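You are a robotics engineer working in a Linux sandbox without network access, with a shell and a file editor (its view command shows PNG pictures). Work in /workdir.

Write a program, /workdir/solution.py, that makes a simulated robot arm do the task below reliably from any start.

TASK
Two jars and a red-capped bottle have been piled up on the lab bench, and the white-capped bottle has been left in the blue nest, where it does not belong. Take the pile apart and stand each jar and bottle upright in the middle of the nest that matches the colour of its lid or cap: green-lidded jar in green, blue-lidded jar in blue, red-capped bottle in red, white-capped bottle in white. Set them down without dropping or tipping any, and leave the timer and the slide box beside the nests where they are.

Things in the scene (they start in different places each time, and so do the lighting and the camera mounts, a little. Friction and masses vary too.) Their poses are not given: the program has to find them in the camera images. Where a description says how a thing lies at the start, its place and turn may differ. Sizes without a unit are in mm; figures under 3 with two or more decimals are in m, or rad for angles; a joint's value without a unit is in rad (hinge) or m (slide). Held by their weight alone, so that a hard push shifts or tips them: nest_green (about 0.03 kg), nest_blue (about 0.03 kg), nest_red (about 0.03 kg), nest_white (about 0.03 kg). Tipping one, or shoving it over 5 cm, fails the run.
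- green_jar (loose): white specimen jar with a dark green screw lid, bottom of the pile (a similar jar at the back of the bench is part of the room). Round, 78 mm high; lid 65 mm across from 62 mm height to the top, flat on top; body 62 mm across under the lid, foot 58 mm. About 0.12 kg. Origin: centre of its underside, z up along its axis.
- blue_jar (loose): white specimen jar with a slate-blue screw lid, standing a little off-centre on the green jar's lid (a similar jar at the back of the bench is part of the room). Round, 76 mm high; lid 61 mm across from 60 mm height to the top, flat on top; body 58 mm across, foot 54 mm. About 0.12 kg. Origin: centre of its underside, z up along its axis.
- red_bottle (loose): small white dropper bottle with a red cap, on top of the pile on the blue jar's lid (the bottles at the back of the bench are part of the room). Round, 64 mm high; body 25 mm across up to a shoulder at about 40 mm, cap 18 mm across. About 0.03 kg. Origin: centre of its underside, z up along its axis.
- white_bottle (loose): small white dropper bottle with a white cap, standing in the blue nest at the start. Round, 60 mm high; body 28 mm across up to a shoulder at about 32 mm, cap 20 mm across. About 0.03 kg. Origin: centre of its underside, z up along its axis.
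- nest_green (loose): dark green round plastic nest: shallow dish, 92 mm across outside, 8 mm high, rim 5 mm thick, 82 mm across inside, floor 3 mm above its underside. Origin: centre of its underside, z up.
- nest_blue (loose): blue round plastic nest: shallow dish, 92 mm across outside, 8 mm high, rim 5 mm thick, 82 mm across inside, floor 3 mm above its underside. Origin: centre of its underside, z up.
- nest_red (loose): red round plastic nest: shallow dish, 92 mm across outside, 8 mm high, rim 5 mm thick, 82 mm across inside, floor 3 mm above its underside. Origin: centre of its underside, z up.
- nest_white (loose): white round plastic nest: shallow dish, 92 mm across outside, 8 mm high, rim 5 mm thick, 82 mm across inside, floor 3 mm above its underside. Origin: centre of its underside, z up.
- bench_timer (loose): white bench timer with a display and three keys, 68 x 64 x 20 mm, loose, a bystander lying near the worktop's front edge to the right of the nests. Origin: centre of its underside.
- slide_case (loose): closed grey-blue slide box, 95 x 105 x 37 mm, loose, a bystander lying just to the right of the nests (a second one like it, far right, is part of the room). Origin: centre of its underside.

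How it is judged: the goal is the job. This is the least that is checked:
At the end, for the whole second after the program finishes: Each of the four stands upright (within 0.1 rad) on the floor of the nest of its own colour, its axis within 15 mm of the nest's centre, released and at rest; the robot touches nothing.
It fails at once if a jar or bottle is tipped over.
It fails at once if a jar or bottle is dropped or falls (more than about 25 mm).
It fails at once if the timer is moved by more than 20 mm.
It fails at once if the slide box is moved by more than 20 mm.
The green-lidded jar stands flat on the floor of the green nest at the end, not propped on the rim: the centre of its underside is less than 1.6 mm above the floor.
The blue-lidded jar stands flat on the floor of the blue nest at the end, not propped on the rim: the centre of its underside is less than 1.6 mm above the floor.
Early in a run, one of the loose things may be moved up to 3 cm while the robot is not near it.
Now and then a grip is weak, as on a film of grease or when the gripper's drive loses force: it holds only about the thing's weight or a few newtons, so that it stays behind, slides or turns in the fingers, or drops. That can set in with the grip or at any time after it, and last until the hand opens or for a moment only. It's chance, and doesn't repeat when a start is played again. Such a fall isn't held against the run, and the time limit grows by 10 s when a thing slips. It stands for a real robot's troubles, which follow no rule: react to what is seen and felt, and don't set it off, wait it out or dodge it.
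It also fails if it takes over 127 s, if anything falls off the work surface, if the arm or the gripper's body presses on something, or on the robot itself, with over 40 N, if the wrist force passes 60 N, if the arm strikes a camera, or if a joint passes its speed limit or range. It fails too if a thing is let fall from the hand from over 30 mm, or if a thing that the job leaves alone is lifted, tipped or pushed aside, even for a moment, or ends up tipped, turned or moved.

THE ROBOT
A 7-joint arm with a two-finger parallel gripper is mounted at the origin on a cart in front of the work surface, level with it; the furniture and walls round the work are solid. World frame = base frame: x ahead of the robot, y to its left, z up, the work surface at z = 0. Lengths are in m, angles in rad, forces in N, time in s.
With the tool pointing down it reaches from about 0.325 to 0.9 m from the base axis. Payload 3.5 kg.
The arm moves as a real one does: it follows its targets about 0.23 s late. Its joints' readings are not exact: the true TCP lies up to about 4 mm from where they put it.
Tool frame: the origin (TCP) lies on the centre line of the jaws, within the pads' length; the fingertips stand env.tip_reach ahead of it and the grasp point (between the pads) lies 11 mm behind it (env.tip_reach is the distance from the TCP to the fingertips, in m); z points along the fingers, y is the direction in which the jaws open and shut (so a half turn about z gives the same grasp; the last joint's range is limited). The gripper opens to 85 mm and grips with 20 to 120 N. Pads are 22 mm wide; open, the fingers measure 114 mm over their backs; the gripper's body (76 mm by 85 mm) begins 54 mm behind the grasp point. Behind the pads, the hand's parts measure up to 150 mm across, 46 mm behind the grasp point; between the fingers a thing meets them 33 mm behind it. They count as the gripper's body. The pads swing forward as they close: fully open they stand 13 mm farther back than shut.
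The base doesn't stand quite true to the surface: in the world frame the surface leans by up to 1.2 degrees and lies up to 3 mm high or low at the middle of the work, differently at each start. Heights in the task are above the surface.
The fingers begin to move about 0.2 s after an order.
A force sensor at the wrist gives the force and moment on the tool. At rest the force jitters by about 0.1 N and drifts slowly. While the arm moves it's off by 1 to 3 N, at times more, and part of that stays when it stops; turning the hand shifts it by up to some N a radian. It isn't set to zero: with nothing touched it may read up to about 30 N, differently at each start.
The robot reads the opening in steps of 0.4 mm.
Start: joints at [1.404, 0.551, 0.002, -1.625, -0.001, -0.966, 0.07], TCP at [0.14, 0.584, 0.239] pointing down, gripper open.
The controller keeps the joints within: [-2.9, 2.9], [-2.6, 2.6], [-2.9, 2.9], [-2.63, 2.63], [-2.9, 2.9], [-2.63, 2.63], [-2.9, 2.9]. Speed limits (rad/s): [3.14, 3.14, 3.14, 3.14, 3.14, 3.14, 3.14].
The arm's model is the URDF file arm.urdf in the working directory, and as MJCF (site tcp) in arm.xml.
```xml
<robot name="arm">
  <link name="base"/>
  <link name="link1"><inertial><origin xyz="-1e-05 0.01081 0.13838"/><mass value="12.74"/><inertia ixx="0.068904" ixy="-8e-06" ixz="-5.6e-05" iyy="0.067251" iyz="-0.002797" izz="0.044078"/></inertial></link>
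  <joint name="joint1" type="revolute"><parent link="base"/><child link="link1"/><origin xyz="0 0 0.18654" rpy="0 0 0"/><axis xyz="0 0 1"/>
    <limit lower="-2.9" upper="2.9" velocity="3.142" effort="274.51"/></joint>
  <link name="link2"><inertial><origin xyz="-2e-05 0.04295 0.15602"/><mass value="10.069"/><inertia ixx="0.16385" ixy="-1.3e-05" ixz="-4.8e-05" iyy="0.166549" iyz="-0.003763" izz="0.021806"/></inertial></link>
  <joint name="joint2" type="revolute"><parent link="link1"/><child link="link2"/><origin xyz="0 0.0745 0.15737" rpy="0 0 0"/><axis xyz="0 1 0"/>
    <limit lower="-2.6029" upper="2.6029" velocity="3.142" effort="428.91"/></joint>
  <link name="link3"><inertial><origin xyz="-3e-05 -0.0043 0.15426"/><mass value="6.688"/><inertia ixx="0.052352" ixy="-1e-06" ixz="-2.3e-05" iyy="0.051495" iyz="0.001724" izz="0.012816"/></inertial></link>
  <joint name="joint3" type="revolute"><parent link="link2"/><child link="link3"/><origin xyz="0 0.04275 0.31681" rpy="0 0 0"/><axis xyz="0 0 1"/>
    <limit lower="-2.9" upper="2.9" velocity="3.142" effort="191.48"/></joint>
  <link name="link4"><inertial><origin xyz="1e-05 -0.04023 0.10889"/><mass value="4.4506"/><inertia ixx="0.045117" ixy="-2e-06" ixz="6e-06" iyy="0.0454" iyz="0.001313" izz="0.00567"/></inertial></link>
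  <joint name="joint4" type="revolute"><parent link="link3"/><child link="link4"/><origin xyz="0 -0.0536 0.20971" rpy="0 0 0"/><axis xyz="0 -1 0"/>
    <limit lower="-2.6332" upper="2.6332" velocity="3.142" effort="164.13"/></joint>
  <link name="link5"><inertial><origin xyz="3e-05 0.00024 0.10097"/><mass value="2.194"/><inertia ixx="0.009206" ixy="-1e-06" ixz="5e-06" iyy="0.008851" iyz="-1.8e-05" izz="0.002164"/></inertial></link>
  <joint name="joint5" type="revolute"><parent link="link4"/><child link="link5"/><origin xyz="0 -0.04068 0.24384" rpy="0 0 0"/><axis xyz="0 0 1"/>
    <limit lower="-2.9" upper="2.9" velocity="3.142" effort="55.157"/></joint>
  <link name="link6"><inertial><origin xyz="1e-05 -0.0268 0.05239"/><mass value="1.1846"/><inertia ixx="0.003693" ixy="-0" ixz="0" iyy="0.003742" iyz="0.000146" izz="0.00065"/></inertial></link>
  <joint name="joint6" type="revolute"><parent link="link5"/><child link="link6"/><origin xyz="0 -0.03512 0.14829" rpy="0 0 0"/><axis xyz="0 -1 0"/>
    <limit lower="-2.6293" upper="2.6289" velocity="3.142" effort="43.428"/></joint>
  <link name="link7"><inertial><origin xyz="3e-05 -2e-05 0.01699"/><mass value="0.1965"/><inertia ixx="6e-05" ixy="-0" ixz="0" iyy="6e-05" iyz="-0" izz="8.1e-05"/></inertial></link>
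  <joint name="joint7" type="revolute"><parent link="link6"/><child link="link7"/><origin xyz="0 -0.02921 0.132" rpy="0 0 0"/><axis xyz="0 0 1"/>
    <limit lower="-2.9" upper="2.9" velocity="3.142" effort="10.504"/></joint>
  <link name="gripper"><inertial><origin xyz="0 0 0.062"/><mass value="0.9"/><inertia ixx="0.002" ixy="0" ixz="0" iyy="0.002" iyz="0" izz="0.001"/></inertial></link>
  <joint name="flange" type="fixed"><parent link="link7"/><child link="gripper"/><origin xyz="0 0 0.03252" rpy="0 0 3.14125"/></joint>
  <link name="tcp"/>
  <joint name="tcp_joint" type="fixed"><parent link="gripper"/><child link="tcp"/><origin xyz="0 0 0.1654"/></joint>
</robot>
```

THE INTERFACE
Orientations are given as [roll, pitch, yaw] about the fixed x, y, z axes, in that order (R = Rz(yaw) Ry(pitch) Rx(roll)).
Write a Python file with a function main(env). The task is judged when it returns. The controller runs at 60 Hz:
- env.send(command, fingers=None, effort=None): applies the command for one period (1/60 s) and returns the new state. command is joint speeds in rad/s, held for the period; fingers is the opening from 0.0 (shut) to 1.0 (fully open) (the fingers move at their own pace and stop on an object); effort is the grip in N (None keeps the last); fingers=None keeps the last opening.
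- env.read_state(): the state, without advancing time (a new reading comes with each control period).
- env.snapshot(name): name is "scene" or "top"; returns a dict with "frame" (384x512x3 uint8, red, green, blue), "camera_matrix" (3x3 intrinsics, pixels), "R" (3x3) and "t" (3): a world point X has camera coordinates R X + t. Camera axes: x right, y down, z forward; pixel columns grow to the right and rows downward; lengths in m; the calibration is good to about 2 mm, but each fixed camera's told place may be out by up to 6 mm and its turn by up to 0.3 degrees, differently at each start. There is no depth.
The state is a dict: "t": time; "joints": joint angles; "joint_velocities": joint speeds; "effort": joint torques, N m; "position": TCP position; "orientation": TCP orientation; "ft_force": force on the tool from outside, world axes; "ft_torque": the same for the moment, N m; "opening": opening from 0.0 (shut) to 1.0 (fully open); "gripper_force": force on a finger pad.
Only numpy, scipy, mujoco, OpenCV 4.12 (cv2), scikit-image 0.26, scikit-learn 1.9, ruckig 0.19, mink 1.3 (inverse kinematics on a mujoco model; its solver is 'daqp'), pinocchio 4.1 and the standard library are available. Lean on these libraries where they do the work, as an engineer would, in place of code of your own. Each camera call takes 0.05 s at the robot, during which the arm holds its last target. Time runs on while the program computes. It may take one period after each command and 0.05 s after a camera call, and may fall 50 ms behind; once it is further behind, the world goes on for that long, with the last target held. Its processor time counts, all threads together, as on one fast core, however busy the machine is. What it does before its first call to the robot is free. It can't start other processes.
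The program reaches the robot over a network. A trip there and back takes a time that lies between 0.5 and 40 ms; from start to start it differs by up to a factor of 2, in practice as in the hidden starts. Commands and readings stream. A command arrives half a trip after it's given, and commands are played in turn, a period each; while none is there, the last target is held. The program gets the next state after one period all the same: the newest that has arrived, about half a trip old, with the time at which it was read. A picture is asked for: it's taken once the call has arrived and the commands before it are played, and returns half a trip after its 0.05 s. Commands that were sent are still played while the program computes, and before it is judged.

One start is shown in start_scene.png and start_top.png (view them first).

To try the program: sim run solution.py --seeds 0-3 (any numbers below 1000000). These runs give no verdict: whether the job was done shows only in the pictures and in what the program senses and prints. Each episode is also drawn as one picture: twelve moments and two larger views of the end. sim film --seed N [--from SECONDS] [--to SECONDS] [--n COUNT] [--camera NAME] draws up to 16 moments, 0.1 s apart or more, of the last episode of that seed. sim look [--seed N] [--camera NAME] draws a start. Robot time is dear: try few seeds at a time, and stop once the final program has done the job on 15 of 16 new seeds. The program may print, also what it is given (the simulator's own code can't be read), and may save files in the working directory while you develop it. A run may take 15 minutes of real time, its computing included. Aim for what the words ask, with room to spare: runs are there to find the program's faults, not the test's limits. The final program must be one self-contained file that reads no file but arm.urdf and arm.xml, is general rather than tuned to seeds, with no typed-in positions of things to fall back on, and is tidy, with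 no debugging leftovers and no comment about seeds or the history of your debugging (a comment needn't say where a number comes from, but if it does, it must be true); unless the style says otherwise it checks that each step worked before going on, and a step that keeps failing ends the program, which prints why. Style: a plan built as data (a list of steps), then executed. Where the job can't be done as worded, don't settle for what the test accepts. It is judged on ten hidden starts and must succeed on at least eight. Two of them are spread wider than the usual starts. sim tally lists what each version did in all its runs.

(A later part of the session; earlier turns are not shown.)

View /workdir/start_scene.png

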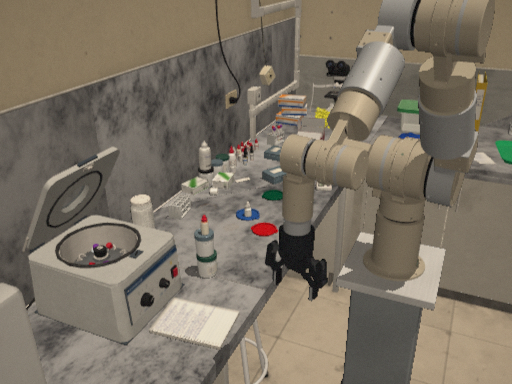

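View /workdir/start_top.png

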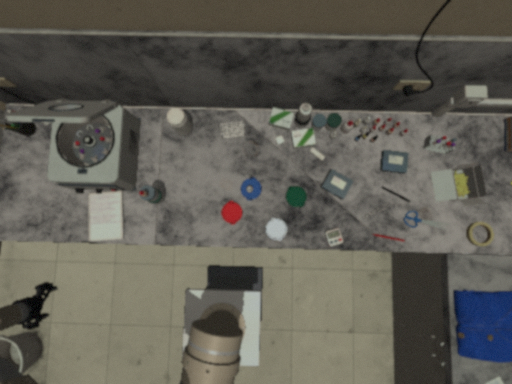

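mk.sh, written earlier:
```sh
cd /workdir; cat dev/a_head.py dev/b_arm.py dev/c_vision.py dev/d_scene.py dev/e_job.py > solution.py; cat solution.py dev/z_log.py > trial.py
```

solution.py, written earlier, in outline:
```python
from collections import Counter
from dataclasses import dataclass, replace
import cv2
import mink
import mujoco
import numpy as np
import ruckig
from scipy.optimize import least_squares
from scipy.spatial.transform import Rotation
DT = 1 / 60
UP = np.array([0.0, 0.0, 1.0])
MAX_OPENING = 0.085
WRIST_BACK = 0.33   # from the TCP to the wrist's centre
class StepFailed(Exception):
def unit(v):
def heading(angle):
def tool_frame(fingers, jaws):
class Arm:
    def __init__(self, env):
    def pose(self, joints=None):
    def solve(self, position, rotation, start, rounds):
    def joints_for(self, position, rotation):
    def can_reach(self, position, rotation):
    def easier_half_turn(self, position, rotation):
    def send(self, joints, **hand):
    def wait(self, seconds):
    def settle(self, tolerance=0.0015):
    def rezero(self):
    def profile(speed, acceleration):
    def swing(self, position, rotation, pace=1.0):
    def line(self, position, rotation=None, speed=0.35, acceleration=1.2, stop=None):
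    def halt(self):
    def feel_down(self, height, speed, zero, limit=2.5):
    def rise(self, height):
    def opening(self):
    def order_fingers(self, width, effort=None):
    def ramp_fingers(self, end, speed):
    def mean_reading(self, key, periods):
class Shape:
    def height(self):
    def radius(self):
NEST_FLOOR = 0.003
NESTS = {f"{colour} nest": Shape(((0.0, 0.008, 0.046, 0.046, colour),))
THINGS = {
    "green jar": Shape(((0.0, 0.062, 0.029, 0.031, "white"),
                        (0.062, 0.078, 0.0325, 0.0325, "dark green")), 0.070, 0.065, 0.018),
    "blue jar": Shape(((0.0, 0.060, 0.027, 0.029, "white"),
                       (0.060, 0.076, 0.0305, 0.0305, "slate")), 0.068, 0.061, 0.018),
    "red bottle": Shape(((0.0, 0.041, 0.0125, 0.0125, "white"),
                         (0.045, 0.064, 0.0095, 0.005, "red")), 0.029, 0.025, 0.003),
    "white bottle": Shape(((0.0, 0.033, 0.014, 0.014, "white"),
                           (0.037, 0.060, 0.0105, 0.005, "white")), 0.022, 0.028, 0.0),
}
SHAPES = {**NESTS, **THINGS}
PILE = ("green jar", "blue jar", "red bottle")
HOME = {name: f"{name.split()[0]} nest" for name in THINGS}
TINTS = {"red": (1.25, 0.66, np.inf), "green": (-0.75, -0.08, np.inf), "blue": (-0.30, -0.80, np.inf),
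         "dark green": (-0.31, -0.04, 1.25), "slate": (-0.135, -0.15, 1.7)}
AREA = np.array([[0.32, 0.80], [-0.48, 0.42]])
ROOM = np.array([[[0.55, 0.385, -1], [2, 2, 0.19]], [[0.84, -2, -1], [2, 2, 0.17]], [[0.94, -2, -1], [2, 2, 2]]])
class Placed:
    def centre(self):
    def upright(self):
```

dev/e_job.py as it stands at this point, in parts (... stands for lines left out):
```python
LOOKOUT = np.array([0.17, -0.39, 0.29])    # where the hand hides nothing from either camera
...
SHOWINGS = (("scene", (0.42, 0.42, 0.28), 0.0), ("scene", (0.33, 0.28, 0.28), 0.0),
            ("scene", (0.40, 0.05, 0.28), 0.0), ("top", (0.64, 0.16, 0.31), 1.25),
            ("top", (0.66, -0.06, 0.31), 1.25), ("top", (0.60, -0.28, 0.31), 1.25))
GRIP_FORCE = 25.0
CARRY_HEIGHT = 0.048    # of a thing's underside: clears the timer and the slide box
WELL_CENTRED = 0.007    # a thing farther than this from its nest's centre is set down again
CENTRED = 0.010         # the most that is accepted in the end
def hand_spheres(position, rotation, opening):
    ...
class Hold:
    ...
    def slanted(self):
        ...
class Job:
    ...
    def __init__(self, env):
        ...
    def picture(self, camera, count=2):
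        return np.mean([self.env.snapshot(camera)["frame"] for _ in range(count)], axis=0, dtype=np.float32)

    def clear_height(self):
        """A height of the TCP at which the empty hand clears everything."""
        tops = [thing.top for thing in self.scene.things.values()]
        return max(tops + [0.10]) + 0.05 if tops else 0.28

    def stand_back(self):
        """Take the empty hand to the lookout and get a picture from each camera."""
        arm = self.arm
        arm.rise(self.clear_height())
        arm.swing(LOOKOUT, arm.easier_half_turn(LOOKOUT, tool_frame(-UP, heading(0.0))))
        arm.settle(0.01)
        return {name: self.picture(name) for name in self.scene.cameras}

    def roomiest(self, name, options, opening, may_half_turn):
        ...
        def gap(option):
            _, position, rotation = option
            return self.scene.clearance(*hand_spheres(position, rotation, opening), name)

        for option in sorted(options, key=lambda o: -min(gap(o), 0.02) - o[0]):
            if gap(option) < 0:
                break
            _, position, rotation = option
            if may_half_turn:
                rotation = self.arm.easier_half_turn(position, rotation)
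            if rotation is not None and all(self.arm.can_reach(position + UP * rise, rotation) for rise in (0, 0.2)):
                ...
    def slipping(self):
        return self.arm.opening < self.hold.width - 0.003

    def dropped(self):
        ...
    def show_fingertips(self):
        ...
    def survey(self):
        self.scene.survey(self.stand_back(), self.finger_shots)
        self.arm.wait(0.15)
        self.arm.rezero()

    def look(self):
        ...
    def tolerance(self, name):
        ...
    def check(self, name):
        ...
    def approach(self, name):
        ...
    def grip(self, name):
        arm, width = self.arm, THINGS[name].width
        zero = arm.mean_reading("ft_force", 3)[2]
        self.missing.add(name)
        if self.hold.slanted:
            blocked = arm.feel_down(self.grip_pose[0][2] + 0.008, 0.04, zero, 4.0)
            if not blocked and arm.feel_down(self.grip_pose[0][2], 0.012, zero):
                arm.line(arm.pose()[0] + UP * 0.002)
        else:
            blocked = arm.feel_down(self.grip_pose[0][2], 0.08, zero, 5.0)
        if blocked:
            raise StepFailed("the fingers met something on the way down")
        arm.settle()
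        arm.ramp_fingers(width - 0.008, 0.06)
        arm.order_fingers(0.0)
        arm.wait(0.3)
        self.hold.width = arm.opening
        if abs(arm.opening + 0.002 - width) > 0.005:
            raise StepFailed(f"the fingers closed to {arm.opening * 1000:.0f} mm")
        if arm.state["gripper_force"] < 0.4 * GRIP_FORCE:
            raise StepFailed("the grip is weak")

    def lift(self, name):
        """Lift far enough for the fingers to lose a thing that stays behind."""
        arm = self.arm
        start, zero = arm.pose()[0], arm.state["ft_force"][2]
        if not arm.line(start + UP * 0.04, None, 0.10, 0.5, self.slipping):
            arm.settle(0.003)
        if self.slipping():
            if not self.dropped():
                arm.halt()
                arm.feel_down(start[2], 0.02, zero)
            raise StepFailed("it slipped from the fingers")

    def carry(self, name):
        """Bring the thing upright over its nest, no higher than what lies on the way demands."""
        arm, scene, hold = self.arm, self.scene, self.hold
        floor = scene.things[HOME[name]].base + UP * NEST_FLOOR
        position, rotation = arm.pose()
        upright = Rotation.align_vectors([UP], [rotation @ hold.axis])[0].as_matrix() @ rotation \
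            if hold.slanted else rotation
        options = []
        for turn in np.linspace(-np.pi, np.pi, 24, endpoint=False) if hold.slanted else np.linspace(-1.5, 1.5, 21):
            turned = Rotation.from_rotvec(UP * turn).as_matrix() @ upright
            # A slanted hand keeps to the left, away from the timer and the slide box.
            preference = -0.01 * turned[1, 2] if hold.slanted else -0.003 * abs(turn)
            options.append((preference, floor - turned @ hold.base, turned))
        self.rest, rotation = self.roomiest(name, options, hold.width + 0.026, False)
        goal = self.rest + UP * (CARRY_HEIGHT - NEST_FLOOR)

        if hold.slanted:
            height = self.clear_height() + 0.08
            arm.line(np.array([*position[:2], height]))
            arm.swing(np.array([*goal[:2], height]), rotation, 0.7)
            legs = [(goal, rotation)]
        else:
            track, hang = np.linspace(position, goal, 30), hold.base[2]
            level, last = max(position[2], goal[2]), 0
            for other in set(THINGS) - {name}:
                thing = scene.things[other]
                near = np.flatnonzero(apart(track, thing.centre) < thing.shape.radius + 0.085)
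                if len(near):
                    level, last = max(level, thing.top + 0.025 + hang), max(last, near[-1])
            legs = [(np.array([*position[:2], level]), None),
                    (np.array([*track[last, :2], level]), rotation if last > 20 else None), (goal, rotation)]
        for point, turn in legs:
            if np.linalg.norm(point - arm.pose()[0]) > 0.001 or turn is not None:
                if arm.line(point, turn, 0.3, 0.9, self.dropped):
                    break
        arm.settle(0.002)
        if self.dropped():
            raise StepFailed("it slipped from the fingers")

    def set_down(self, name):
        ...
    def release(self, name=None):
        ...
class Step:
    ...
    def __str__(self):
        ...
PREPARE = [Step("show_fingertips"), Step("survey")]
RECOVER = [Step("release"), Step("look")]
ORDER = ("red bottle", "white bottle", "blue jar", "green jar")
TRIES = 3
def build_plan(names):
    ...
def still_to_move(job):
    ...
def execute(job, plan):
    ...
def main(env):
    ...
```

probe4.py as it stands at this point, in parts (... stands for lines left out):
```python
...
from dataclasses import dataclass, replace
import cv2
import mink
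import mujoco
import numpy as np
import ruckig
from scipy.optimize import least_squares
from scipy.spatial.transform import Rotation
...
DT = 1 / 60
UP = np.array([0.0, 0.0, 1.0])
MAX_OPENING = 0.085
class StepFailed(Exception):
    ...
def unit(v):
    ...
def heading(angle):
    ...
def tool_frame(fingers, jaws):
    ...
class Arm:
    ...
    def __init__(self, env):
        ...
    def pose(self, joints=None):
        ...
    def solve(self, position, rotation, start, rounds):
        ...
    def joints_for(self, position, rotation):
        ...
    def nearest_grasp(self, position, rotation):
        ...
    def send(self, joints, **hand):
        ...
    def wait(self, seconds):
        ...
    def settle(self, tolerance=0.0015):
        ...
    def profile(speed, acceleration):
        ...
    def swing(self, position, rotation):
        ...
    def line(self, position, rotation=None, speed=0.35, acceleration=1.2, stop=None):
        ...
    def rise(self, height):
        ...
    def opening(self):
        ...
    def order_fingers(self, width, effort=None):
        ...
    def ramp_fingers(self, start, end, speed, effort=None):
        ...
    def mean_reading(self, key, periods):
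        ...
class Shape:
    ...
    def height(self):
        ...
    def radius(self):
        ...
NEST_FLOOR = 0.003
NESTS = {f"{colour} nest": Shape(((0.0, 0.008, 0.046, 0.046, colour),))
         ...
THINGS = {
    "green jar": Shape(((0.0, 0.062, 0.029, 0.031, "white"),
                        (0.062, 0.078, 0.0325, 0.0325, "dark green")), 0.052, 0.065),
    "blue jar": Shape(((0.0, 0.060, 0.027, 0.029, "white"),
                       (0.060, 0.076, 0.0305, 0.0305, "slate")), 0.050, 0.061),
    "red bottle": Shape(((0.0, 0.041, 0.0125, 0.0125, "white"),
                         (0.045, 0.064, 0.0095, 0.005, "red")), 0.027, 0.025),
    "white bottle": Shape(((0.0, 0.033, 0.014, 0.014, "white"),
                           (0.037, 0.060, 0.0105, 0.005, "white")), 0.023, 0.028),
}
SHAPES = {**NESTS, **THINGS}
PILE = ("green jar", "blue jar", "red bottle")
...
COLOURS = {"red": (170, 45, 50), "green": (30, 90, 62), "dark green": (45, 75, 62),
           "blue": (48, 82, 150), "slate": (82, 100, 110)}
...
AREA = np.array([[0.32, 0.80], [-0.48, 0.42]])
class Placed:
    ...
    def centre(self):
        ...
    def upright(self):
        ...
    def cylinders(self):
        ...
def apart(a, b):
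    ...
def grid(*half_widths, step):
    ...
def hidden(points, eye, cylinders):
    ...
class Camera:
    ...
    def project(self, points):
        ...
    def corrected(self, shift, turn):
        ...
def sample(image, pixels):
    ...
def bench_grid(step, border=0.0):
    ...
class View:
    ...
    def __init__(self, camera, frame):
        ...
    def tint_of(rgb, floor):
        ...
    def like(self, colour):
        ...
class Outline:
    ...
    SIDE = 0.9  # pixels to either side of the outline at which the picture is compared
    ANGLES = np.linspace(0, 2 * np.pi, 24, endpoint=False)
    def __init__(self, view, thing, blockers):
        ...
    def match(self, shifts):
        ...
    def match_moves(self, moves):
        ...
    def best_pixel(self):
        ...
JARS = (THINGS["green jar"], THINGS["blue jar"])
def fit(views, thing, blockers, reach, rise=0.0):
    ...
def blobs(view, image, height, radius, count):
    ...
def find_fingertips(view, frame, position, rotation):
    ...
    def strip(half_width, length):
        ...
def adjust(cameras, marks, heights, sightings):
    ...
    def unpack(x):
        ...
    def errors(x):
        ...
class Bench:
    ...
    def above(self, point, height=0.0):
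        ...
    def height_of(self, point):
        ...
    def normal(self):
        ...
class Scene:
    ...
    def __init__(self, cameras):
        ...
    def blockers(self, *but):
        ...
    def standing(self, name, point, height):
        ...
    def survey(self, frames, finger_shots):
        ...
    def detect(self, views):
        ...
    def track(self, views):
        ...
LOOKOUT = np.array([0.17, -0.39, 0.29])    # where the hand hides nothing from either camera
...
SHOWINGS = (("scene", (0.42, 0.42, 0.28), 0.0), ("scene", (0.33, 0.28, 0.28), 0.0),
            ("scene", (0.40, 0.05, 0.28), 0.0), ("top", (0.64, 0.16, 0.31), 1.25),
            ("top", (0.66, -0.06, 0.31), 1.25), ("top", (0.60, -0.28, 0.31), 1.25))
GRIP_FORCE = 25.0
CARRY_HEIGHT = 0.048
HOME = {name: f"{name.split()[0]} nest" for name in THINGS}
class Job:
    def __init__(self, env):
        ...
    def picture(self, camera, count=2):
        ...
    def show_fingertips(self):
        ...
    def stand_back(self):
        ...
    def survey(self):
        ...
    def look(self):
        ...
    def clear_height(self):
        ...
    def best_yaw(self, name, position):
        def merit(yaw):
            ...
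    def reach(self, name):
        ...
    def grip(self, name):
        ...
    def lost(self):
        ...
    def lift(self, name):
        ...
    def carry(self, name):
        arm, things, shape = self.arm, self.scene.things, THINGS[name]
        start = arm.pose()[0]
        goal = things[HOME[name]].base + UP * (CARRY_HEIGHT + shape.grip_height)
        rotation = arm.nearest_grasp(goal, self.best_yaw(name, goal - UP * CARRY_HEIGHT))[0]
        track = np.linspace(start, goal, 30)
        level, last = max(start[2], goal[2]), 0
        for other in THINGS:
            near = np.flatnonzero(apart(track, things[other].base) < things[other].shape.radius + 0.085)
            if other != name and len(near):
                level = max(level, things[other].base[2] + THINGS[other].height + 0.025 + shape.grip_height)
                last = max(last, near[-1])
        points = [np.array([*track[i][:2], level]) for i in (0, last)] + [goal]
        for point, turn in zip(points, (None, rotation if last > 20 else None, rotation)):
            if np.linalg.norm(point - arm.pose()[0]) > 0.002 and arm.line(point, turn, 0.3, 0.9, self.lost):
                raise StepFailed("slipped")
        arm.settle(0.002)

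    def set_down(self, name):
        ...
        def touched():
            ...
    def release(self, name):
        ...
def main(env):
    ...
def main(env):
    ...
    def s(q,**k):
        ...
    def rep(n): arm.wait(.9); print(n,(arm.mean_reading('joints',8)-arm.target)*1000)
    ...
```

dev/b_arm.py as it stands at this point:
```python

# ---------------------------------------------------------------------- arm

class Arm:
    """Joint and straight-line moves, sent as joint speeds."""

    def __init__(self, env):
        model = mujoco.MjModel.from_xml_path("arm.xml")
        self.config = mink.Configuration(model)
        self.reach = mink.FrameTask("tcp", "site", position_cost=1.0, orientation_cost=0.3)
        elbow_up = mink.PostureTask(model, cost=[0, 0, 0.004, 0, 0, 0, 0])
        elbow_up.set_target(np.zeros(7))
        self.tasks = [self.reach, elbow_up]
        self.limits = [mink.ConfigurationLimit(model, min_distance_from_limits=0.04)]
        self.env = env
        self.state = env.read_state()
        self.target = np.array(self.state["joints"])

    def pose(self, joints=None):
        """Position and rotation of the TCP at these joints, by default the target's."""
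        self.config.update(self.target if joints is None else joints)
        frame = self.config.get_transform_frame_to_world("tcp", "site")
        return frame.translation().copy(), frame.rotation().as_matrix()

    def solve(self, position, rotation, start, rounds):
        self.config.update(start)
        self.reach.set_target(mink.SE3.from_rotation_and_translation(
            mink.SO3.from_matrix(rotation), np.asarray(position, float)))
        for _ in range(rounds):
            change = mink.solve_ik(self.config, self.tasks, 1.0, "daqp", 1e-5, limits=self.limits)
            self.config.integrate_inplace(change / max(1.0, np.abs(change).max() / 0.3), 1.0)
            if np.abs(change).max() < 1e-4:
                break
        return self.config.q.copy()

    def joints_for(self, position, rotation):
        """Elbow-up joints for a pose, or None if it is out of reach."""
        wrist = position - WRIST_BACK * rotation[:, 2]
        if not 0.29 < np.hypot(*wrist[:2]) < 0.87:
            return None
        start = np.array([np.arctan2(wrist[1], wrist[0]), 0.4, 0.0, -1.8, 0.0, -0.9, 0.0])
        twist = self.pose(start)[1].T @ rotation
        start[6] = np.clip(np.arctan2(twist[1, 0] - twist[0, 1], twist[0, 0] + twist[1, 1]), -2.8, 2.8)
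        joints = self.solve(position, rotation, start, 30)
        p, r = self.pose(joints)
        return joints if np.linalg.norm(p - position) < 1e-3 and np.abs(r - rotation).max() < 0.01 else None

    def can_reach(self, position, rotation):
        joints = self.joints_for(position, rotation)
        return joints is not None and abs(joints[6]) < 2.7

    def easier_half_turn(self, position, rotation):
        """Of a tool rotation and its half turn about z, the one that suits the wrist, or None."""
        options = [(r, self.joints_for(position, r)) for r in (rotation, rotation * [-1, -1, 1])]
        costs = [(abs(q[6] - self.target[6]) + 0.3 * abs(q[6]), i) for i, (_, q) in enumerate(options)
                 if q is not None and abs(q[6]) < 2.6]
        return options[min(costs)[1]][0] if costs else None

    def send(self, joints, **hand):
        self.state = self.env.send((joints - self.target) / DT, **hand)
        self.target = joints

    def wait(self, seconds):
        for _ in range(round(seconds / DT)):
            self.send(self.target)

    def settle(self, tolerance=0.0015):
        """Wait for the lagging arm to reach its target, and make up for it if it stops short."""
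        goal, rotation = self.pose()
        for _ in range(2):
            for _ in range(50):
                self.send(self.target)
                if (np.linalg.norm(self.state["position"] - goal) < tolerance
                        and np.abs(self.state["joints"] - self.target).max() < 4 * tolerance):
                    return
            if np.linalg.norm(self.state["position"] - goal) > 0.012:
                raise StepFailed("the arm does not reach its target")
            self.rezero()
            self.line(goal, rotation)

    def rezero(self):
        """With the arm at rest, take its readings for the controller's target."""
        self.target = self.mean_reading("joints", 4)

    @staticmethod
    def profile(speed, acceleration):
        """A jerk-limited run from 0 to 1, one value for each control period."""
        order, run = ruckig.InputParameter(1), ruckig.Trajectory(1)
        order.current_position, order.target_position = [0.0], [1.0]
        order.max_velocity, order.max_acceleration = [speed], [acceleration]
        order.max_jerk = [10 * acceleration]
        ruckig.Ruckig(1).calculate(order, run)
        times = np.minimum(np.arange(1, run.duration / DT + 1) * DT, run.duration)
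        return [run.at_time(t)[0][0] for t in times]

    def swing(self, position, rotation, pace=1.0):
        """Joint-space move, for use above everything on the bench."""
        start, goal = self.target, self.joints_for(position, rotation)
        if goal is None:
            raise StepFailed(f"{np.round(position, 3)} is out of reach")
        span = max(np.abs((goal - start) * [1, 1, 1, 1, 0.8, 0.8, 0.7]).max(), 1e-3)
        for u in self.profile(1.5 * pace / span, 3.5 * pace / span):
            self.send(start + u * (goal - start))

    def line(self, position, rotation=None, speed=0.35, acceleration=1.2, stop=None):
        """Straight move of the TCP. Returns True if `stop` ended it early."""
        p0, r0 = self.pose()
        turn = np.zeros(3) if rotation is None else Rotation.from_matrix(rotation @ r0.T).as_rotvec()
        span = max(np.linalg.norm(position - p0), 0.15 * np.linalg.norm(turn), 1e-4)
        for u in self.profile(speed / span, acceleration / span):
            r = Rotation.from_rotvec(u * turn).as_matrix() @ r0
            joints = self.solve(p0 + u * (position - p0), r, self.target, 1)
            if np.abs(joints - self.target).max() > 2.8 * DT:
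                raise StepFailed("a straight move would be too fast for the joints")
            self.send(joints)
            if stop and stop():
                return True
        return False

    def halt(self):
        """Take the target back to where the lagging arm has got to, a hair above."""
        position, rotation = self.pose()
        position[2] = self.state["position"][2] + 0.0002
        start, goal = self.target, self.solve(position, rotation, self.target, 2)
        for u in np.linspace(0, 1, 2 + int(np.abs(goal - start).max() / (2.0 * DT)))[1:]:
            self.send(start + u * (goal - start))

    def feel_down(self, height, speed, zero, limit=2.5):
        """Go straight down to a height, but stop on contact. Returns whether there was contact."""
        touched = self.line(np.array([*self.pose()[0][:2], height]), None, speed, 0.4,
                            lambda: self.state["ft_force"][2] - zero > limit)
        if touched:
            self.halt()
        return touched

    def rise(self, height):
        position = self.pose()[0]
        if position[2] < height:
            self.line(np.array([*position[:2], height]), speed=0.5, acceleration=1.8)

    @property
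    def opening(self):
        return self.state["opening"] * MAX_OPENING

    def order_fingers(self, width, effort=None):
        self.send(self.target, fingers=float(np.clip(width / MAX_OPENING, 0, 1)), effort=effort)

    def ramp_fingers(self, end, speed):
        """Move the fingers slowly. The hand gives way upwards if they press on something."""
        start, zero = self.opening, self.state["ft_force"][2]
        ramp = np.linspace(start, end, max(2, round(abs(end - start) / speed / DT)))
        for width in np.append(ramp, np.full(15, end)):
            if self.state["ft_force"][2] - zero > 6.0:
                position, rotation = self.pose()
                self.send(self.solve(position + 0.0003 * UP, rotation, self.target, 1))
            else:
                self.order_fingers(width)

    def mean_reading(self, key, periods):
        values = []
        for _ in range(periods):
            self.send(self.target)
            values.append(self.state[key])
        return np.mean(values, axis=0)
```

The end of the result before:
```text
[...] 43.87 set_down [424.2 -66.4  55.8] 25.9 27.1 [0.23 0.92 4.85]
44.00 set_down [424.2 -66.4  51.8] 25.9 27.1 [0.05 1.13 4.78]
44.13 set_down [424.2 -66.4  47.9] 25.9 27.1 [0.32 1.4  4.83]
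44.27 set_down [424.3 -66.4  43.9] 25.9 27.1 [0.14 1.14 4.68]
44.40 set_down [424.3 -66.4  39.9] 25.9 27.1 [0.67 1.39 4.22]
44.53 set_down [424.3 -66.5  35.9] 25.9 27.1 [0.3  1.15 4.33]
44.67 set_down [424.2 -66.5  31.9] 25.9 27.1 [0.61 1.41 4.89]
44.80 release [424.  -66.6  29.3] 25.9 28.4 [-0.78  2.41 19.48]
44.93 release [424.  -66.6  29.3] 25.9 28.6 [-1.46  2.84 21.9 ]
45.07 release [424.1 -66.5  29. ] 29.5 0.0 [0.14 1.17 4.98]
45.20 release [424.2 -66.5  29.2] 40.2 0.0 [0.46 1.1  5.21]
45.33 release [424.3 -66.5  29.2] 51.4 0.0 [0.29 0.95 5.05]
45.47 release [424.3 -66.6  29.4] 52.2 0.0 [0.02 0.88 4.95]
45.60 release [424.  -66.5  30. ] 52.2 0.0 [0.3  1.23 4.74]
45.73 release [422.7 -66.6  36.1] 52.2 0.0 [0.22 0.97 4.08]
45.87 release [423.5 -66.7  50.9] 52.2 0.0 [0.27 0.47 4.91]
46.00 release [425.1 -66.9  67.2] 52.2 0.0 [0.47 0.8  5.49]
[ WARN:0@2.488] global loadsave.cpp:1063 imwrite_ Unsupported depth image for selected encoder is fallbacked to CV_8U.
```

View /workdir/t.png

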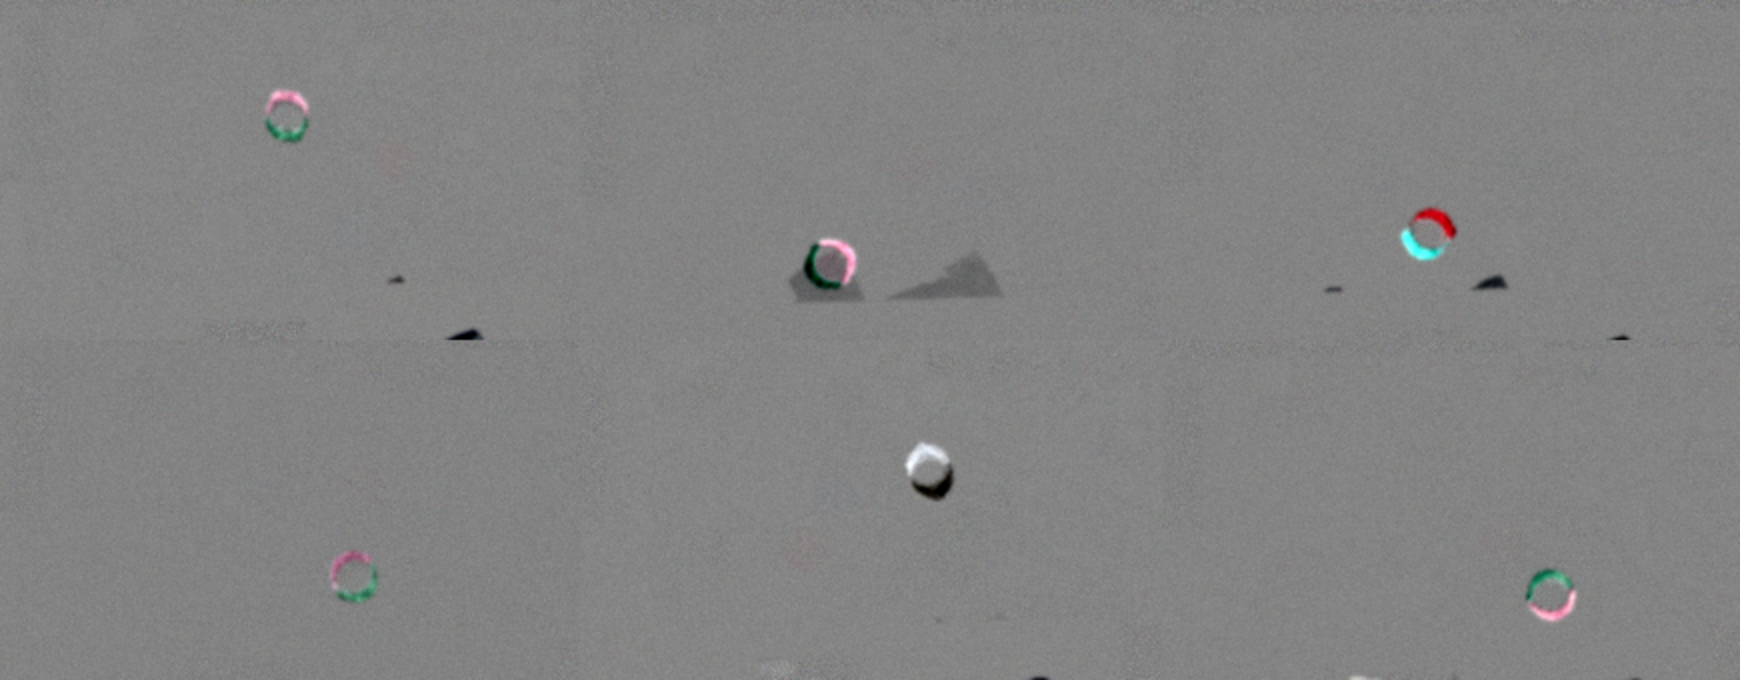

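```bash
cd /workdir; python3 - <<'E'
def rep(a,b):
    global s
    assert a in s,a
    s=s.replace(a,b)
p='dev/e_job.py'; s=open(p).read()
rep('''        return self.arm.opening < self.hold.width - 0.003
''','''        return self.arm.opening < self.hold.width - 0.003 or self.arm.state["gripper_force"] < 0.3 * GRIP_FORCE
''')
rep('''        if arm.state["gripper_force"] < 0.4 * GRIP_FORCE:''','''        if self.slipping():''')
rep('''        if not arm.line(start + UP * 0.04, None, 0.10, 0.5, self.slipping):
            arm.settle(0.003)
        if self.slipping():
            if not self.dropped():
                arm.halt()
                arm.feel_down(start[2], 0.02, zero)
''','''        slipped = arm.line(start + UP * 0.04, None, 0.10, 0.5, self.slipping)
        if not slipped:
            arm.settle(0.003)
        if slipped or self.slipping():
            if not self.dropped():
                arm.halt()
                arm.feel_down(start[2] - 0.001, 0.03, zero)
''')
rep('''start, zero = arm.pose()[0], arm.state["ft_force"][2]''','''start = arm.pose()[0]''')
rep("arm.feel_down(start[2] - 0.001, 0.03, zero)","arm.feel_down(start[2], 0.03, self.unloaded)")
rep('''        zero = arm.mean_reading("ft_force", 3)[2]
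''','''        self.unloaded = zero = arm.mean_reading("ft_force", 3)[2]
''')
open(p,'w').write(s)
E
sh mk.sh; cat > dev/kin.py <<'E'
import sys,time; sys.path.insert(0,'.')
from solution import *
import solution as S
np.set_printoptions(precision=2,suppress=True,linewidth=200)
class Env:
    tip_reach=.008
    def __init__(s):
        s.q=np.array([-1,.2,0,-2,0,-1,-1.]); s.t=0; s.o=1; s.job=None; s.minw=0; s.floor=-1; s.log=[]
        s.m=mujoco.MjModel.from_xml_path('arm.xml'); s.d=mujoco.MjData(s.m)
    def read_state(s):
        s.d.qpos[:]=s.q; mujoco.mj_kinematics(s.m,s.d); p=s.d.site_xpos[0].copy(); s.R=s.d.site_xmat[0].reshape(3,3).copy()
        return dict(t=s.t,joints=s.q.copy(),position=p,ft_force=np.array([0,0,10.*(p[2]<s.floor)]),opening=max(s.o,s.minw/.085),gripper_force=25)
    def send(s,v,fingers=None,effort=None):
        s.q=s.q+v/60; s.t+=1/60
        if fingers is not None: s.o=fingers
        r=s.read_state(); s.log.append((s.ph,r['position'],s.R,abs(v).max(),s.q,r['opening']*.085)); return r
rng=np.random.default_rng(int(sys.argv[1])); res=Counter()
for k in range(int(sys.argv[2])):
    e=Env(); j=Job(e); sc=j.scene=Scene({}); pts=[]
    while len(pts)<5:
        p=rng.uniform([.39,-.37],[.73,.08 if len(pts)<4 else .3])
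        if all(np.linalg.norm(p-q)>.12 for q in pts): pts.append(p)
    for n,p in zip(NESTS,pts): sc.things[n]=sc.standing(n,p,0)
    name=ORDER[k%4]; a=heading(rng.uniform(0,6.28)); sh=THINGS[name]; ly=sys.argv[3]=='l'
    for n in THINGS: sc.things[n]=sc.standing(n,sc.things[HOME[n]].base,.003)
    sc.things[name]=Placed(sh,sc.bench.above(pts[4],sh.radius)-a*sh.height/2,a) if ly else sc.standing(name,pts[4],0)
    j.rechecked.add(name); j.picture=lambda *a:None; t0=time.process_time()
    try:
        for ph in 'approach grip lift carry set_down release stand_back'.split():
            e.ph=ph
            if ph=='grip': e.minw=sh.width-.002
            if ph=='set_down': e.floor=j.rest[2]; ax=e.R@j.hold.axis
            getattr(j,ph)(*([name] if ph!='stand_back' else []))
        c=[(sc.clearance(*hand_spheres(p,R,o),name),ph) for ph,p,R,v,q,o in e.log[::3]]
        z=min(((lambda c,r:(c[:,2]-r)[[2,3,6,7,8,9,10,11,12]].min())(*hand_spheres(p,R,o)),ph) for ph,p,R,v,q,o in e.log[::3])
        v=max(l[3] for l in e.log); Q=np.array([l[4] for l in e.log]); lo=min((l[1][2] for l in e.log if l[0]=='carry'))
        bad=min(c)[0]<0 or z[0]<.01 or v>2.7 or ax[2]<.999
        res['bad' if bad else 'ok']+=1
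        if bad or k<4: print(name,pts[4],a,'t %.1f cpu %.1f'%(e.t,time.process_time()-t0),'clr %.3f %s'%min(c),'z %.3f %s'%z,'v %.1f'%v,abs(Q).max(0),ax,lo)
    except StepFailed as x: res['fail']+=1; print('FAIL',name,pts[4],a,ph,x)
print(res)
E
export OMP_NUM_THREADS=1; python3 dev/kin.py 0 80 l & python3 dev/kin.py 1 60 u > /tmp/u.txt; wait; cat /tmp/u.txt
```

```text
red bottle [ 0.49 -0.09] [0.98 0.18 0.  ] t 15.3 cpu 0.3 clr 0.044 release z 0.030 grip v 1.8 [1.06 1.15 0.   2.01 0.73 1.73 2.56] [ 0. -0.  1.] 0.05645390729607033
white bottle [0.69 0.26] [-0.63  0.78  0.  ] t 16.2 cpu 0.3 clr 0.030 grip z 0.015 set_down v 1.9 [1.06 1.38 0.1  2.59 0.58 1.86 1.48] [0. 0. 1.] 0.05429611629834141
FAIL blue jar [0.54 0.16] [0.12 0.99 0.  ] carry a straight move would be too fast for the joints
FAIL green jar [0.43 0.05] [ 0.9  -0.44  0.  ] carry a straight move would be too fast for the joints
FAIL white bottle [ 0.57 -0.07] [ 0.91 -0.42  0.  ] carry a straight move would be too fast for the joints
FAIL white bottle [ 0.41 -0.11] [-0.9   0.43  0.  ] approach a straight move would be too fast for the joints
FAIL green jar [0.42 0.29] [-0.9  -0.43  0.  ] carry a straight move would be too fast for the joints
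FAIL red bottle [0.59 0.03] [ 0.97 -0.24  0.  ] carry a straight move would be too fast for the joints
FAIL white bottle [0.55 0.24] [ 0.1 -1.   0. ] carry a straight move would be too fast for the joints
FAIL red bottle [ 0.56 -0.09] [ 0.72 -0.7   0.  ] carry a straight move would be too fast for the joints
FAIL green jar [0.52 0.13] [-0.93  0.37  0.  ] approach a straight move would be too fast for the joints
FAIL red bottle [0.45 0.22] [ 0.24 -0.97  0.  ] carry a straight move would be too fast for the joints
FAIL white bottle [ 0.71 -0.31] [1.   0.03 0.  ] carry a straight move would be too fast for the joints
FAIL blue jar [ 0.59 -0.01] [-0.47 -0.88  0.  ] carry a straight move would be too fast for the joints
FAIL red bottle [0.63 0.2 ] [-0.44 -0.9   0.  ] carry a straight move would be too fast for the joints
FAIL green jar [0.69 0.26] [-0.07  1.    0.  ] approach there is no room for the hand, or it cannot reach
FAIL white bottle [0.55 0.3 ] [ 0.16 -0.99  0.  ] carry a straight move would be too fast for the joints
FAIL blue jar [0.49 0.12] [-0.91 -0.41  0.  ] approach a straight move would be too fast for the joints
FAIL white bottle [0.64 0.08] [-0.9   0.43  0.  ] approach a straight move would be too fast for the joints
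FAIL green jar [ 0.45 -0.16] [-0.71  0.7   0.  ] approach a straight move would be too fast for the joints
FAIL red bottle [ 0.43 -0.12] [-0.73  0.68  0.  ] approach a straight move would be too fast for the joints
FAIL white bottle [ 0.66 -0.15] [0.03 1.   0.  ] carry a straight move would be too fast for the joints
FAIL green jar [0.52 0.16] [-0.98  0.22  0.  ] approach [0.5  0.16 0.21] is out of reach
FAIL red bottle [0.44 0.13] [-0.98  0.19  0.  ] approach a straight move would be too fast for the joints
red bottle [0.67 0.23] [0.15 0.99 0.  ] t 15.9 cpu 0.3 clr -0.009 carry z 0.023 release v 1.9 [1.06 1.19 0.   2.15 0.52 1.37 1.  ] [0. 0. 1.] 0.0542961163652437
FAIL blue jar [0.54 0.17] [ 0.5  -0.87  0.  ] carry a straight move would be too fast for the joints
FAIL green jar [0.41 0.28] [-0.99 -0.14  0.  ] approach a straight move would be too fast for the joints
FAIL blue jar [ 0.41 -0.34] [-0.95 -0.32  0.  ] release a straight move would be too fast for the joints
FAIL green jar [ 0.58 -0.32] [ 0.54 -0.84  0.  ] carry a straight move would be too fast for the joints
FAIL white bottle [0.68 0.18] [0.66 0.75 0.  ] carry a straight move would be too fast for the joints
FAIL white bottle [ 0.4  -0.26] [-0.97 -0.25  0.  ] approach a straight move would be too fast for the joints
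FAIL blue jar [0.51 0.18] [-0.96  0.3   0.  ] approach a straight move would be too fast for the joints
FAIL white bottle [0.51 0.27] [0.52 0.86 0.  ] release a straight move would be too fast for the joints
FAIL blue jar [0.72 0.16] [-0.99  0.12  0.  ] approach a straight move would be too fast for the joints
FAIL green jar [0.4  0.05] [-0.95 -0.32  0.  ] approach there is no room for the hand, or it cannot reach
FAIL red bottle [0.55 0.15] [-0.28 -0.96  0.  ] carry a straight move would be too fast for the joints
Counter({'ok': 46, 'fail': 33, 'bad': 1})
red bottle [ 0.58 -0.35] [ 0.02 -1.    0.  ] t 11.7 cpu 0.3 clr 0.088 set_down z 0.054 grip v 2.1 [1.06 0.93 0.01 2.01 0.01 1.   2.06] [-0. -0.  1.] 0.0660069441305193
white bottle [ 0.7  -0.34] [-0.98 -0.18  0.  ] t 11.9 cpu 0.2 clr 0.044 carry z 0.050 grip v 2.1 [1.06 1.09 0.   2.01 0.   1.12 1.97] [-0.  0.  1.] 0.06200694407528062
blue jar [0.62 0.16] [0.36 0.93 0.  ] t 11.4 cpu 0.2 clr 0.087 set_down z 0.078 grip v 2.1 [1.06 0.86 0.   2.01 0.   1.   1.48] [-0.  0.  1.] 0.09000694408409801
green jar [0.61 0.17] [ 0.97 -0.23  0.  ] t 13.3 cpu 0.3 clr 0.068 carry z 0.080 grip v 2.1 [1.06 0.95 0.   2.01 0.   1.   1.92] [-0.  0.  1.] 0.09200694407017174
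Counter({'ok': 60})
```

```bash
cd /workdir; python3 - <<'E'
def rep(a,b):
    global s
    assert a in s,a
    s=s.replace(a,b)
p='dev/b_arm.py'; s=open(p).read()
rep('''        elbow_up = mink.PostureTask(model, cost=[0, 0, 0.004, 0, 0, 0, 0])
        elbow_up.set_target(np.zeros(7))
        self.tasks = [self.reach, elbow_up]
''','''        # Keeping both rolls small holds the elbow up and steers round the wrist's singularity.
        unrolled = mink.PostureTask(model, cost=[0, 0, 0.003, 0, 0.003, 0, 0])
        unrolled.set_target(np.zeros(7))
        self.tasks = [self.reach, unrolled]
''')
rep('''            if np.abs(joints - self.target).max() > 2.8 * DT:
                raise StepFailed("a straight move would be too fast for the joints")
            self.send(joints)
''','''            if np.abs(joints - self.target).max() > 0.2:
                raise StepFailed("the joints cannot follow a straight move")
            self.step_to(joints)
''')
rep('''        start, goal = self.target, self.solve(position, rotation, self.target, 2)
        for u in np.linspace(0, 1, 2 + int(np.abs(goal - start).max() / (2.0 * DT)))[1:]:
            self.send(start + u * (goal - start))
''','''        self.step_to(self.solve(position, rotation, self.target, 2))
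''')
rep('''    def wait(''','''    def step_to(self, joints):
        """Go to nearby joints in one period, or in as many as the speed limit calls for."""
        start = self.target
        for u in np.linspace(0, 1, 2 + int(np.abs(joints - start).max() / (2.4 * DT)))[1:]:
            self.send(start + u * (joints - start))

    def wait(''')
open(p,'w').write(s)
E
sh mk.sh; export OMP_NUM_THREADS=1; python3 dev/kin.py 0 120 l & python3 dev/kin.py 2 120 l > /tmp/u.txt; wait; cat /tmp/u.txt
```

```text
red bottle [ 0.49 -0.09] [0.98 0.18 0.  ] t 15.3 cpu 0.4 clr 0.044 release z 0.030 grip v 1.5 [1.06 1.28 0.39 2.01 0.42 1.72 2.3 ] [ 0. -0.  1.] 0.05645373038686219
white bottle [0.69 0.26] [-0.63  0.78  0.  ] t 16.2 cpu 0.4 clr 0.030 grip z 0.015 set_down v 1.9 [1.06 1.35 0.27 2.59 0.36 1.89 1.61] [-0. -0.  1.] 0.0542962954270855
blue jar [0.54 0.16] [0.12 0.99 0.  ] t 17.1 cpu 0.4 clr 0.013 release z 0.041 grip v 1.5 [1.06 1.36 0.65 2.01 0.58 1.26 2.46] [ 0. -0.  1.] 0.06009462830599985
green jar [0.43 0.05] [ 0.9  -0.44  0.  ] t 15.2 cpu 0.4 clr 0.095 release z 0.037 grip v 2.1 [1.06 1.33 0.92 2.18 0.26 1.61 1.93] [ 0. -0.  1.] 0.06406226049345486
white bottle [ 0.71 -0.31] [1.   0.03 0.  ] t 16.7 cpu 0.5 clr 0.017 release z -0.015 carry v 2.4 [1.99 1.37 1.96 2.59 0.99 1.81 1.93] [-0.  0.  1.] 0.0028915795432686714
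red bottle [0.63 0.2 ] [-0.44 -0.9   0.  ] t 15.1 cpu 0.4 clr -0.004 carry z 0.030 grip v 2.4 [1.06 1.32 1.11 2.18 0.96 1.   1.95] [ 0. -0.  1.] 0.056420759232814685
FAIL green jar [0.69 0.26] [-0.07  1.    0.  ] approach there is no room for the hand, or it cannot reach
blue jar [0.7  0.26] [ 0.32 -0.95  0.  ] t 15.5 cpu 0.3 clr -0.023 carry z 0.039 grip v 1.9 [1.06 1.52 1.02 2.09 0.43 1.33 1.99] [ 0. -0.  1.] 0.022614461570037436
FAIL white bottle [ 0.46 -0.17] [-0.83 -0.56  0.  ] grip the joints cannot follow a straight move
red bottle [0.69 0.27] [0.98 0.21 0.  ] t 15.5 cpu 0.3 clr -0.001 release z 0.023 set_down v 1.5 [1.06 1.62 0.77 2.01 0.6  1.77 2.33] [ 0. -0.  1.] 0.05429609655105272
FAIL white bottle [ 0.4  -0.26] [-0.97 -0.25  0.  ] approach the joints cannot follow a straight move
FAIL green jar [0.4  0.05] [-0.95 -0.32  0.  ] approach there is no room for the hand, or it cannot reach
FAIL green jar [ 0.72 -0.37] [0.88 0.47 0.  ] approach there is no room for the hand, or it cannot reach
red bottle [0.57 0.27] [0.73 0.68 0.  ] t 15.9 cpu 0.3 clr -0.051 carry z -0.021 carry v 1.5 [1.08 2.12 1.05 2.41 0.34 1.46 2.12] [ 0. -0.  1.] -0.017623197684325742
FAIL green jar [ 0.69 -0.31] [ 0.98 -0.2   0.  ] approach there is no room for the hand, or it cannot reach
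blue jar [0.72 0.17] [-0.04 -1.    0.  ] t 15.2 cpu 0.4 clr -0.016 carry z 0.035 grip v 1.7 [1.06 1.33 0.88 2.01 0.6  1.1  1.98] [ 0. -0.  1.] 0.06014427513448553
white bottle [0.64 0.27] [0.94 0.33 0.  ] t 16.2 cpu 0.4 clr -0.015 carry z 0.011 carry v 1.5 [1.38 1.79 1.07 2.29 0.1  1.92 2.1 ] [ 0. -0.  1.] 0.022922541906522736
Counter({'ok': 107, 'bad': 7, 'fail': 6})
red bottle [0.69 0.15] [-0.41  0.91  0.  ] t 16.7 cpu 0.4 clr 0.011 release z 0.037 set_down v 1.6 [1.06 1.39 0.53 2.01 0.55 1.28 2.44] [ 0. -0.  1.] 0.05541701876069108
white bottle [0.59 0.21] [-0.92  0.38  0.  ] t 17.3 cpu 0.5 clr 0.075 release z 0.030 grip v 1.6 [1.26 1.42 0.89 2.01 0.5  1.   2.27] [ 0. -0.  1.] 0.056445850681839785
blue jar [0.4  0.19] [0.81 0.58 0.  ] t 15.9 cpu 0.4 clr 0.025 release z 0.039 grip v 1.5 [1.06 1.43 0.83 2.01 0.42 1.54 2.03] [ 0. -0.  1.] 0.06095624256624804
green jar [0.49 0.25] [ 0.21 -0.98  0.  ] t 14.9 cpu 0.4 clr 0.045 lift z 0.037 lift v 2.1 [1.06 1.23 0.67 2.01 0.75 1.04 2.29] [ 0. -0.  1.] 0.0640588015500651
FAIL white bottle [0.64 0.28] [-0.11  0.99  0.  ] approach there is no room for the hand, or it cannot reach
FAIL green jar [0.43 0.18] [-0.39 -0.92  0.  ] approach the joints cannot follow a straight move
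green jar [0.66 0.3 ] [0.97 0.23 0.  ] t 15.8 cpu 0.6 clr -0.035 carry z 0.006 carry v 1.5 [1.06 1.84 1.16 2.01 0.17 1.83 2.15] [ 0. -0.  1.] 0.017874642311064615
green jar [0.66 0.17] [-0.66 -0.75  0.  ] t 15.5 cpu 0.6 clr -0.018 carry z 0.041 lift v 2.2 [1.06 1.39 0.84 2.18 0.6  1.   1.25] [ 0. -0.  1.] 0.062492779246176466
blue jar [0.71 0.07] [ 0.05 -1.    0.  ] t 15.5 cpu 0.4 clr -0.002 carry z 0.041 carry v 1.5 [1.06 1.8  1.14 2.01 0.26 1.17 1.8 ] [ 0. -0.  1.] 0.02451731889660294
FAIL green jar [0.72 0.12] [ 1.   -0.03  0.  ] approach there is no room for the hand, or it cannot reach
white bottle [0.69 0.05] [0.91 0.42 0.  ] t 15.8 cpu 0.3 clr -0.046 carry z -0.019 carry v 1.5 [1.24 2.02 1.1  2.32 0.14 1.57 2.26] [ 0. -0.  1.] -0.00498991287423825
FAIL red bottle [ 0.45 -0.14] [-0.77 -0.63  0.  ] carry the joints cannot follow a straight move
FAIL green jar [0.59 0.29] [-0.23  0.97  0.  ] approach there is no room for the hand, or it cannot reach
green jar [ 0.66 -0.15] [0.94 0.33 0.  ] t 15.6 cpu 0.3 clr 0.016 carry z -0.010 carry v 1.5 [1.06 1.96 1.14 2.21 0.18 1.58 2.02] [ 0. -0.  1.] 0.0023839915743701368
FAIL blue jar [0.41 0.1 ] [-0.38 -0.92  0.  ] carry the joints cannot follow a straight move
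FAIL blue jar [ 0.72 -0.2 ] [ 0.66 -0.75  0.  ] approach there is no room for the hand, or it cannot reach
FAIL blue jar [0.72 0.02] [ 1.   -0.06  0.  ] approach there is no room for the hand, or it cannot reach
green jar [0.59 0.01] [ 0.73 -0.68  0.  ] t 15.4 cpu 0.4 clr -0.027 carry z 0.041 grip v 2.1 [1.06 1.5  1.   2.01 0.27 1.68 1.85] [ 0. -0.  1.] 0.06295530132144353
Counter({'ok': 106, 'fail': 8, 'bad': 6})
```

```bash
cd /workdir; python3 - <<'E'
def rep(a,b):
    global s
    assert a in s,a
    s=s.replace(a,b)
p='dev/b_arm.py'; s=open(p).read()
rep('''        span = max(np.abs((goal - start) * [1, 1, 1, 1, 0.8, 0.8, 0.7]).max(), 1e-3)
''','''        # Where the TCP would sag on the way, the path is arched back up.
        middle, arch = (start + goal) / 2, np.zeros(7)
        level = min(self.pose()[0][2], position[2])
        sagged, turned = self.pose(middle)
        if sagged[2] < level - 0.01:
            arch = self.solve([*sagged[:2], level], turned, middle, 8) - middle
        span = max(((np.abs(goal - start) + 2 * np.abs(arch)) * [1, 1, 1, 1, 0.8, 0.8, 0.7]).max(), 1e-3)
''')
rep("self.send(start + u * (goal - start))","self.step_to(start + u * (goal - start) + 4 * u * (1 - u) * arch)")
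rep("abs(joints[6]) < 2.7","abs(joints[6]) < 2.7 and abs(joints[3]) < 2.5")
open(p,'w').write(s)
p='dev/e_job.py'; s=open(p).read()
rep("for rise in (0, 0.2)","for rise in (0, 0.1, 0.2)")
rep("height = self.clear_height() + 0.08\n","height = self.clear_height() + 0.11\n")
open(p,'w').write(s)
E
sh mk.sh; export OMP_NUM_THREADS=1; python3 dev/kin.py 0 120 l | tail -n +5 & python3 dev/kin.py 2 120 l > /tmp/u.txt; wait; tail -n +5 /tmp/u.txt
cat > dev/inj.py <<'E'

def _f(L,inj,k,job):
    t=L['st'][-1]['t']; te,n,a=L['ev'][-1]
    who,delay=PLANS[int(abs(L['st'][0]['ft_force'][1])*1000)%len(PLANS)]
    if not inj['done'] and n=='carry' and a[0]==who and t-te>delay:
        inj.update(done=True,until=t+.35); print('INJECT',who,round(t,1),L['st'][-1]['position'].round(3))
    if t<inj['until']: return dict(fingers=min(1,(THINGS[who].width+.015)/.085))
    if inj['until']>0: inj['until']=-1; return dict(fingers=0.)
    return k
INJECT['f']=_f
E
(cat trial.py dev/inj.py; echo "PLANS=[('red bottle',1.0)]") > inj.py; sim run inj.py --seeds 10-11
```

```text
FAIL green jar [0.69 0.26] [-0.07  1.    0.  ] approach there is no room for the hand, or it cannot reach
FAIL white bottle [ 0.46 -0.17] [-0.83 -0.56  0.  ] carry the joints cannot follow a straight move
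red bottle [0.69 0.27] [0.98 0.21 0.  ] t 15.8 cpu 0.5 clr -0.001 release z 0.023 set_down v 1.5 [1.06 1.62 0.77 2.01 0.61 1.83 2.33] [ 0. -0.  1.] 0.05429609655105272
FAIL green jar [0.4  0.05] [-0.95 -0.32  0.  ] approach there is no room for the hand, or it cannot reach
FAIL green jar [ 0.72 -0.37] [0.88 0.47 0.  ] approach there is no room for the hand, or it cannot reach
FAIL green jar [ 0.69 -0.31] [ 0.98 -0.2   0.  ] approach there is no room for the hand, or it cannot reach
Counter({'ok': 114, 'fail': 5, 'bad': 1})
FAIL green jar [0.39 0.24] [-0.48 -0.88  0.  ] approach there is no room for the hand, or it cannot reach
FAIL white bottle [0.64 0.28] [-0.11  0.99  0.  ] approach there is no room for the hand, or it cannot reach
FAIL green jar [0.72 0.12] [ 1.   -0.03  0.  ] approach there is no room for the hand, or it cannot reach
white bottle [0.69 0.05] [0.91 0.42 0.  ] t 16.8 cpu 0.4 clr -0.005 release z 0.015 set_down v 1.6 [1.24 2.02 1.14 2.32 0.4  1.63 2.26] [ 0. -0.  1.] 0.054296085644934294
red bottle [ 0.45 -0.14] [-0.77 -0.63  0.  ] t 15.7 cpu 0.7 clr -0.014 release z 0.037 release v 2.2 [1.28 1.4  1.03 2.49 0.85 1.37 2.03] [ 0. -0.  1.] 0.05535833608596957
FAIL green jar [0.59 0.29] [-0.23  0.97  0.  ] approach there is no room for the hand, or it cannot reach
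FAIL blue jar [0.41 0.1 ] [-0.38 -0.92  0.  ] approach there is no room for the hand, or it cannot reach
FAIL blue jar [ 0.72 -0.2 ] [ 0.66 -0.75  0.  ] approach there is no room for the hand, or it cannot reach
FAIL blue jar [0.72 0.02] [ 1.   -0.06  0.  ] approach there is no room for the hand, or it cannot reach
Counter({'ok': 111, 'fail': 7, 'bad': 2})
seed 10: ran (90.01 s, 2.46 s of it while the program computed)
  peaks (forces smoothed over 0.04 s; joint_speed as a share of its limit): {'wrist_N': 11.57, 'joint_speed': 0.68}
  printed:
    13.7 survey: rb 0.47 bj 0.51 gj 0.46 gn 0.55 bn 0.60 rn 0.73 wn 0.69 wb 0.73
    INJECT red bottle 20.5 [0.552 0.194 0.222]
    21.9 s: carry (red bottle) failed: it slipped from the fingers
    25.6 look: rb 0.57[-117.3, -277.2, -144.2]LYING
    45.6 look: rb 0.64[0.0, 4.6, 0.0]
    58.7 look: wb 0.53[-1.1, 1.1, 0.0]
    73.1 look: bj 0.69[0.0, -0.7, 0.0]
    88.0 look: gj 0.48[0.7, -2.3, 0.0]
    All four stand in their nests: red bottle 4.6 mm off centre, white bottle 1.6 mm off centre, blue jar 0.7 mm off centre, green jar 2.4 mm off centre
    data/r_05983.pkl dz [1.1, -0.9, 3.8, 1.3]
seed 11: ran (85.0 s, 1.89 s of it while the program computed)
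  peaks (forces smoothed over 0.04 s; joint_speed as a share of its limit): {'wrist_N': 12.0, 'joint_speed': 0.57}
  printed:
    14.3 survey: rb 0.59 bj 0.62 gj 0.55 gn 0.74 bn 0.73 rn 0.81 wn 0.72 wb 0.85
    INJECT red bottle 20.9 [ 0.519 -0.017  0.211]
    22.0 s: carry (red bottle) failed: it slipped from the fingers
    25.6 look: rb 0.79[-112.3, -101.1, -140.9]LYING
    43.4 look: rb 0.70[0.0, -1.4, 0.0]
    56.8 look: wb 0.56[0.3, 1.1, 0.0]
    69.4 look: bj 0.82[0.7, -1.4, 0.0]
    83.3 look: gj 0.75[1.4, 0.0, 0.0]
    All four stand in their nests: red bottle 1.4 mm off centre, white bottle 1.1 mm off centre, blue jar 1.6 mm off centre, green jar 1.4 mm off centre
    data/r_13597.pkl dz [-2.2, 0.8, 5.1, 0.8]
seed 10 drawn, picture: /workdir/pics/film_32_10.png
seed 11 drawn, picture: /workdir/pics/film_32_11.png
2 run
```

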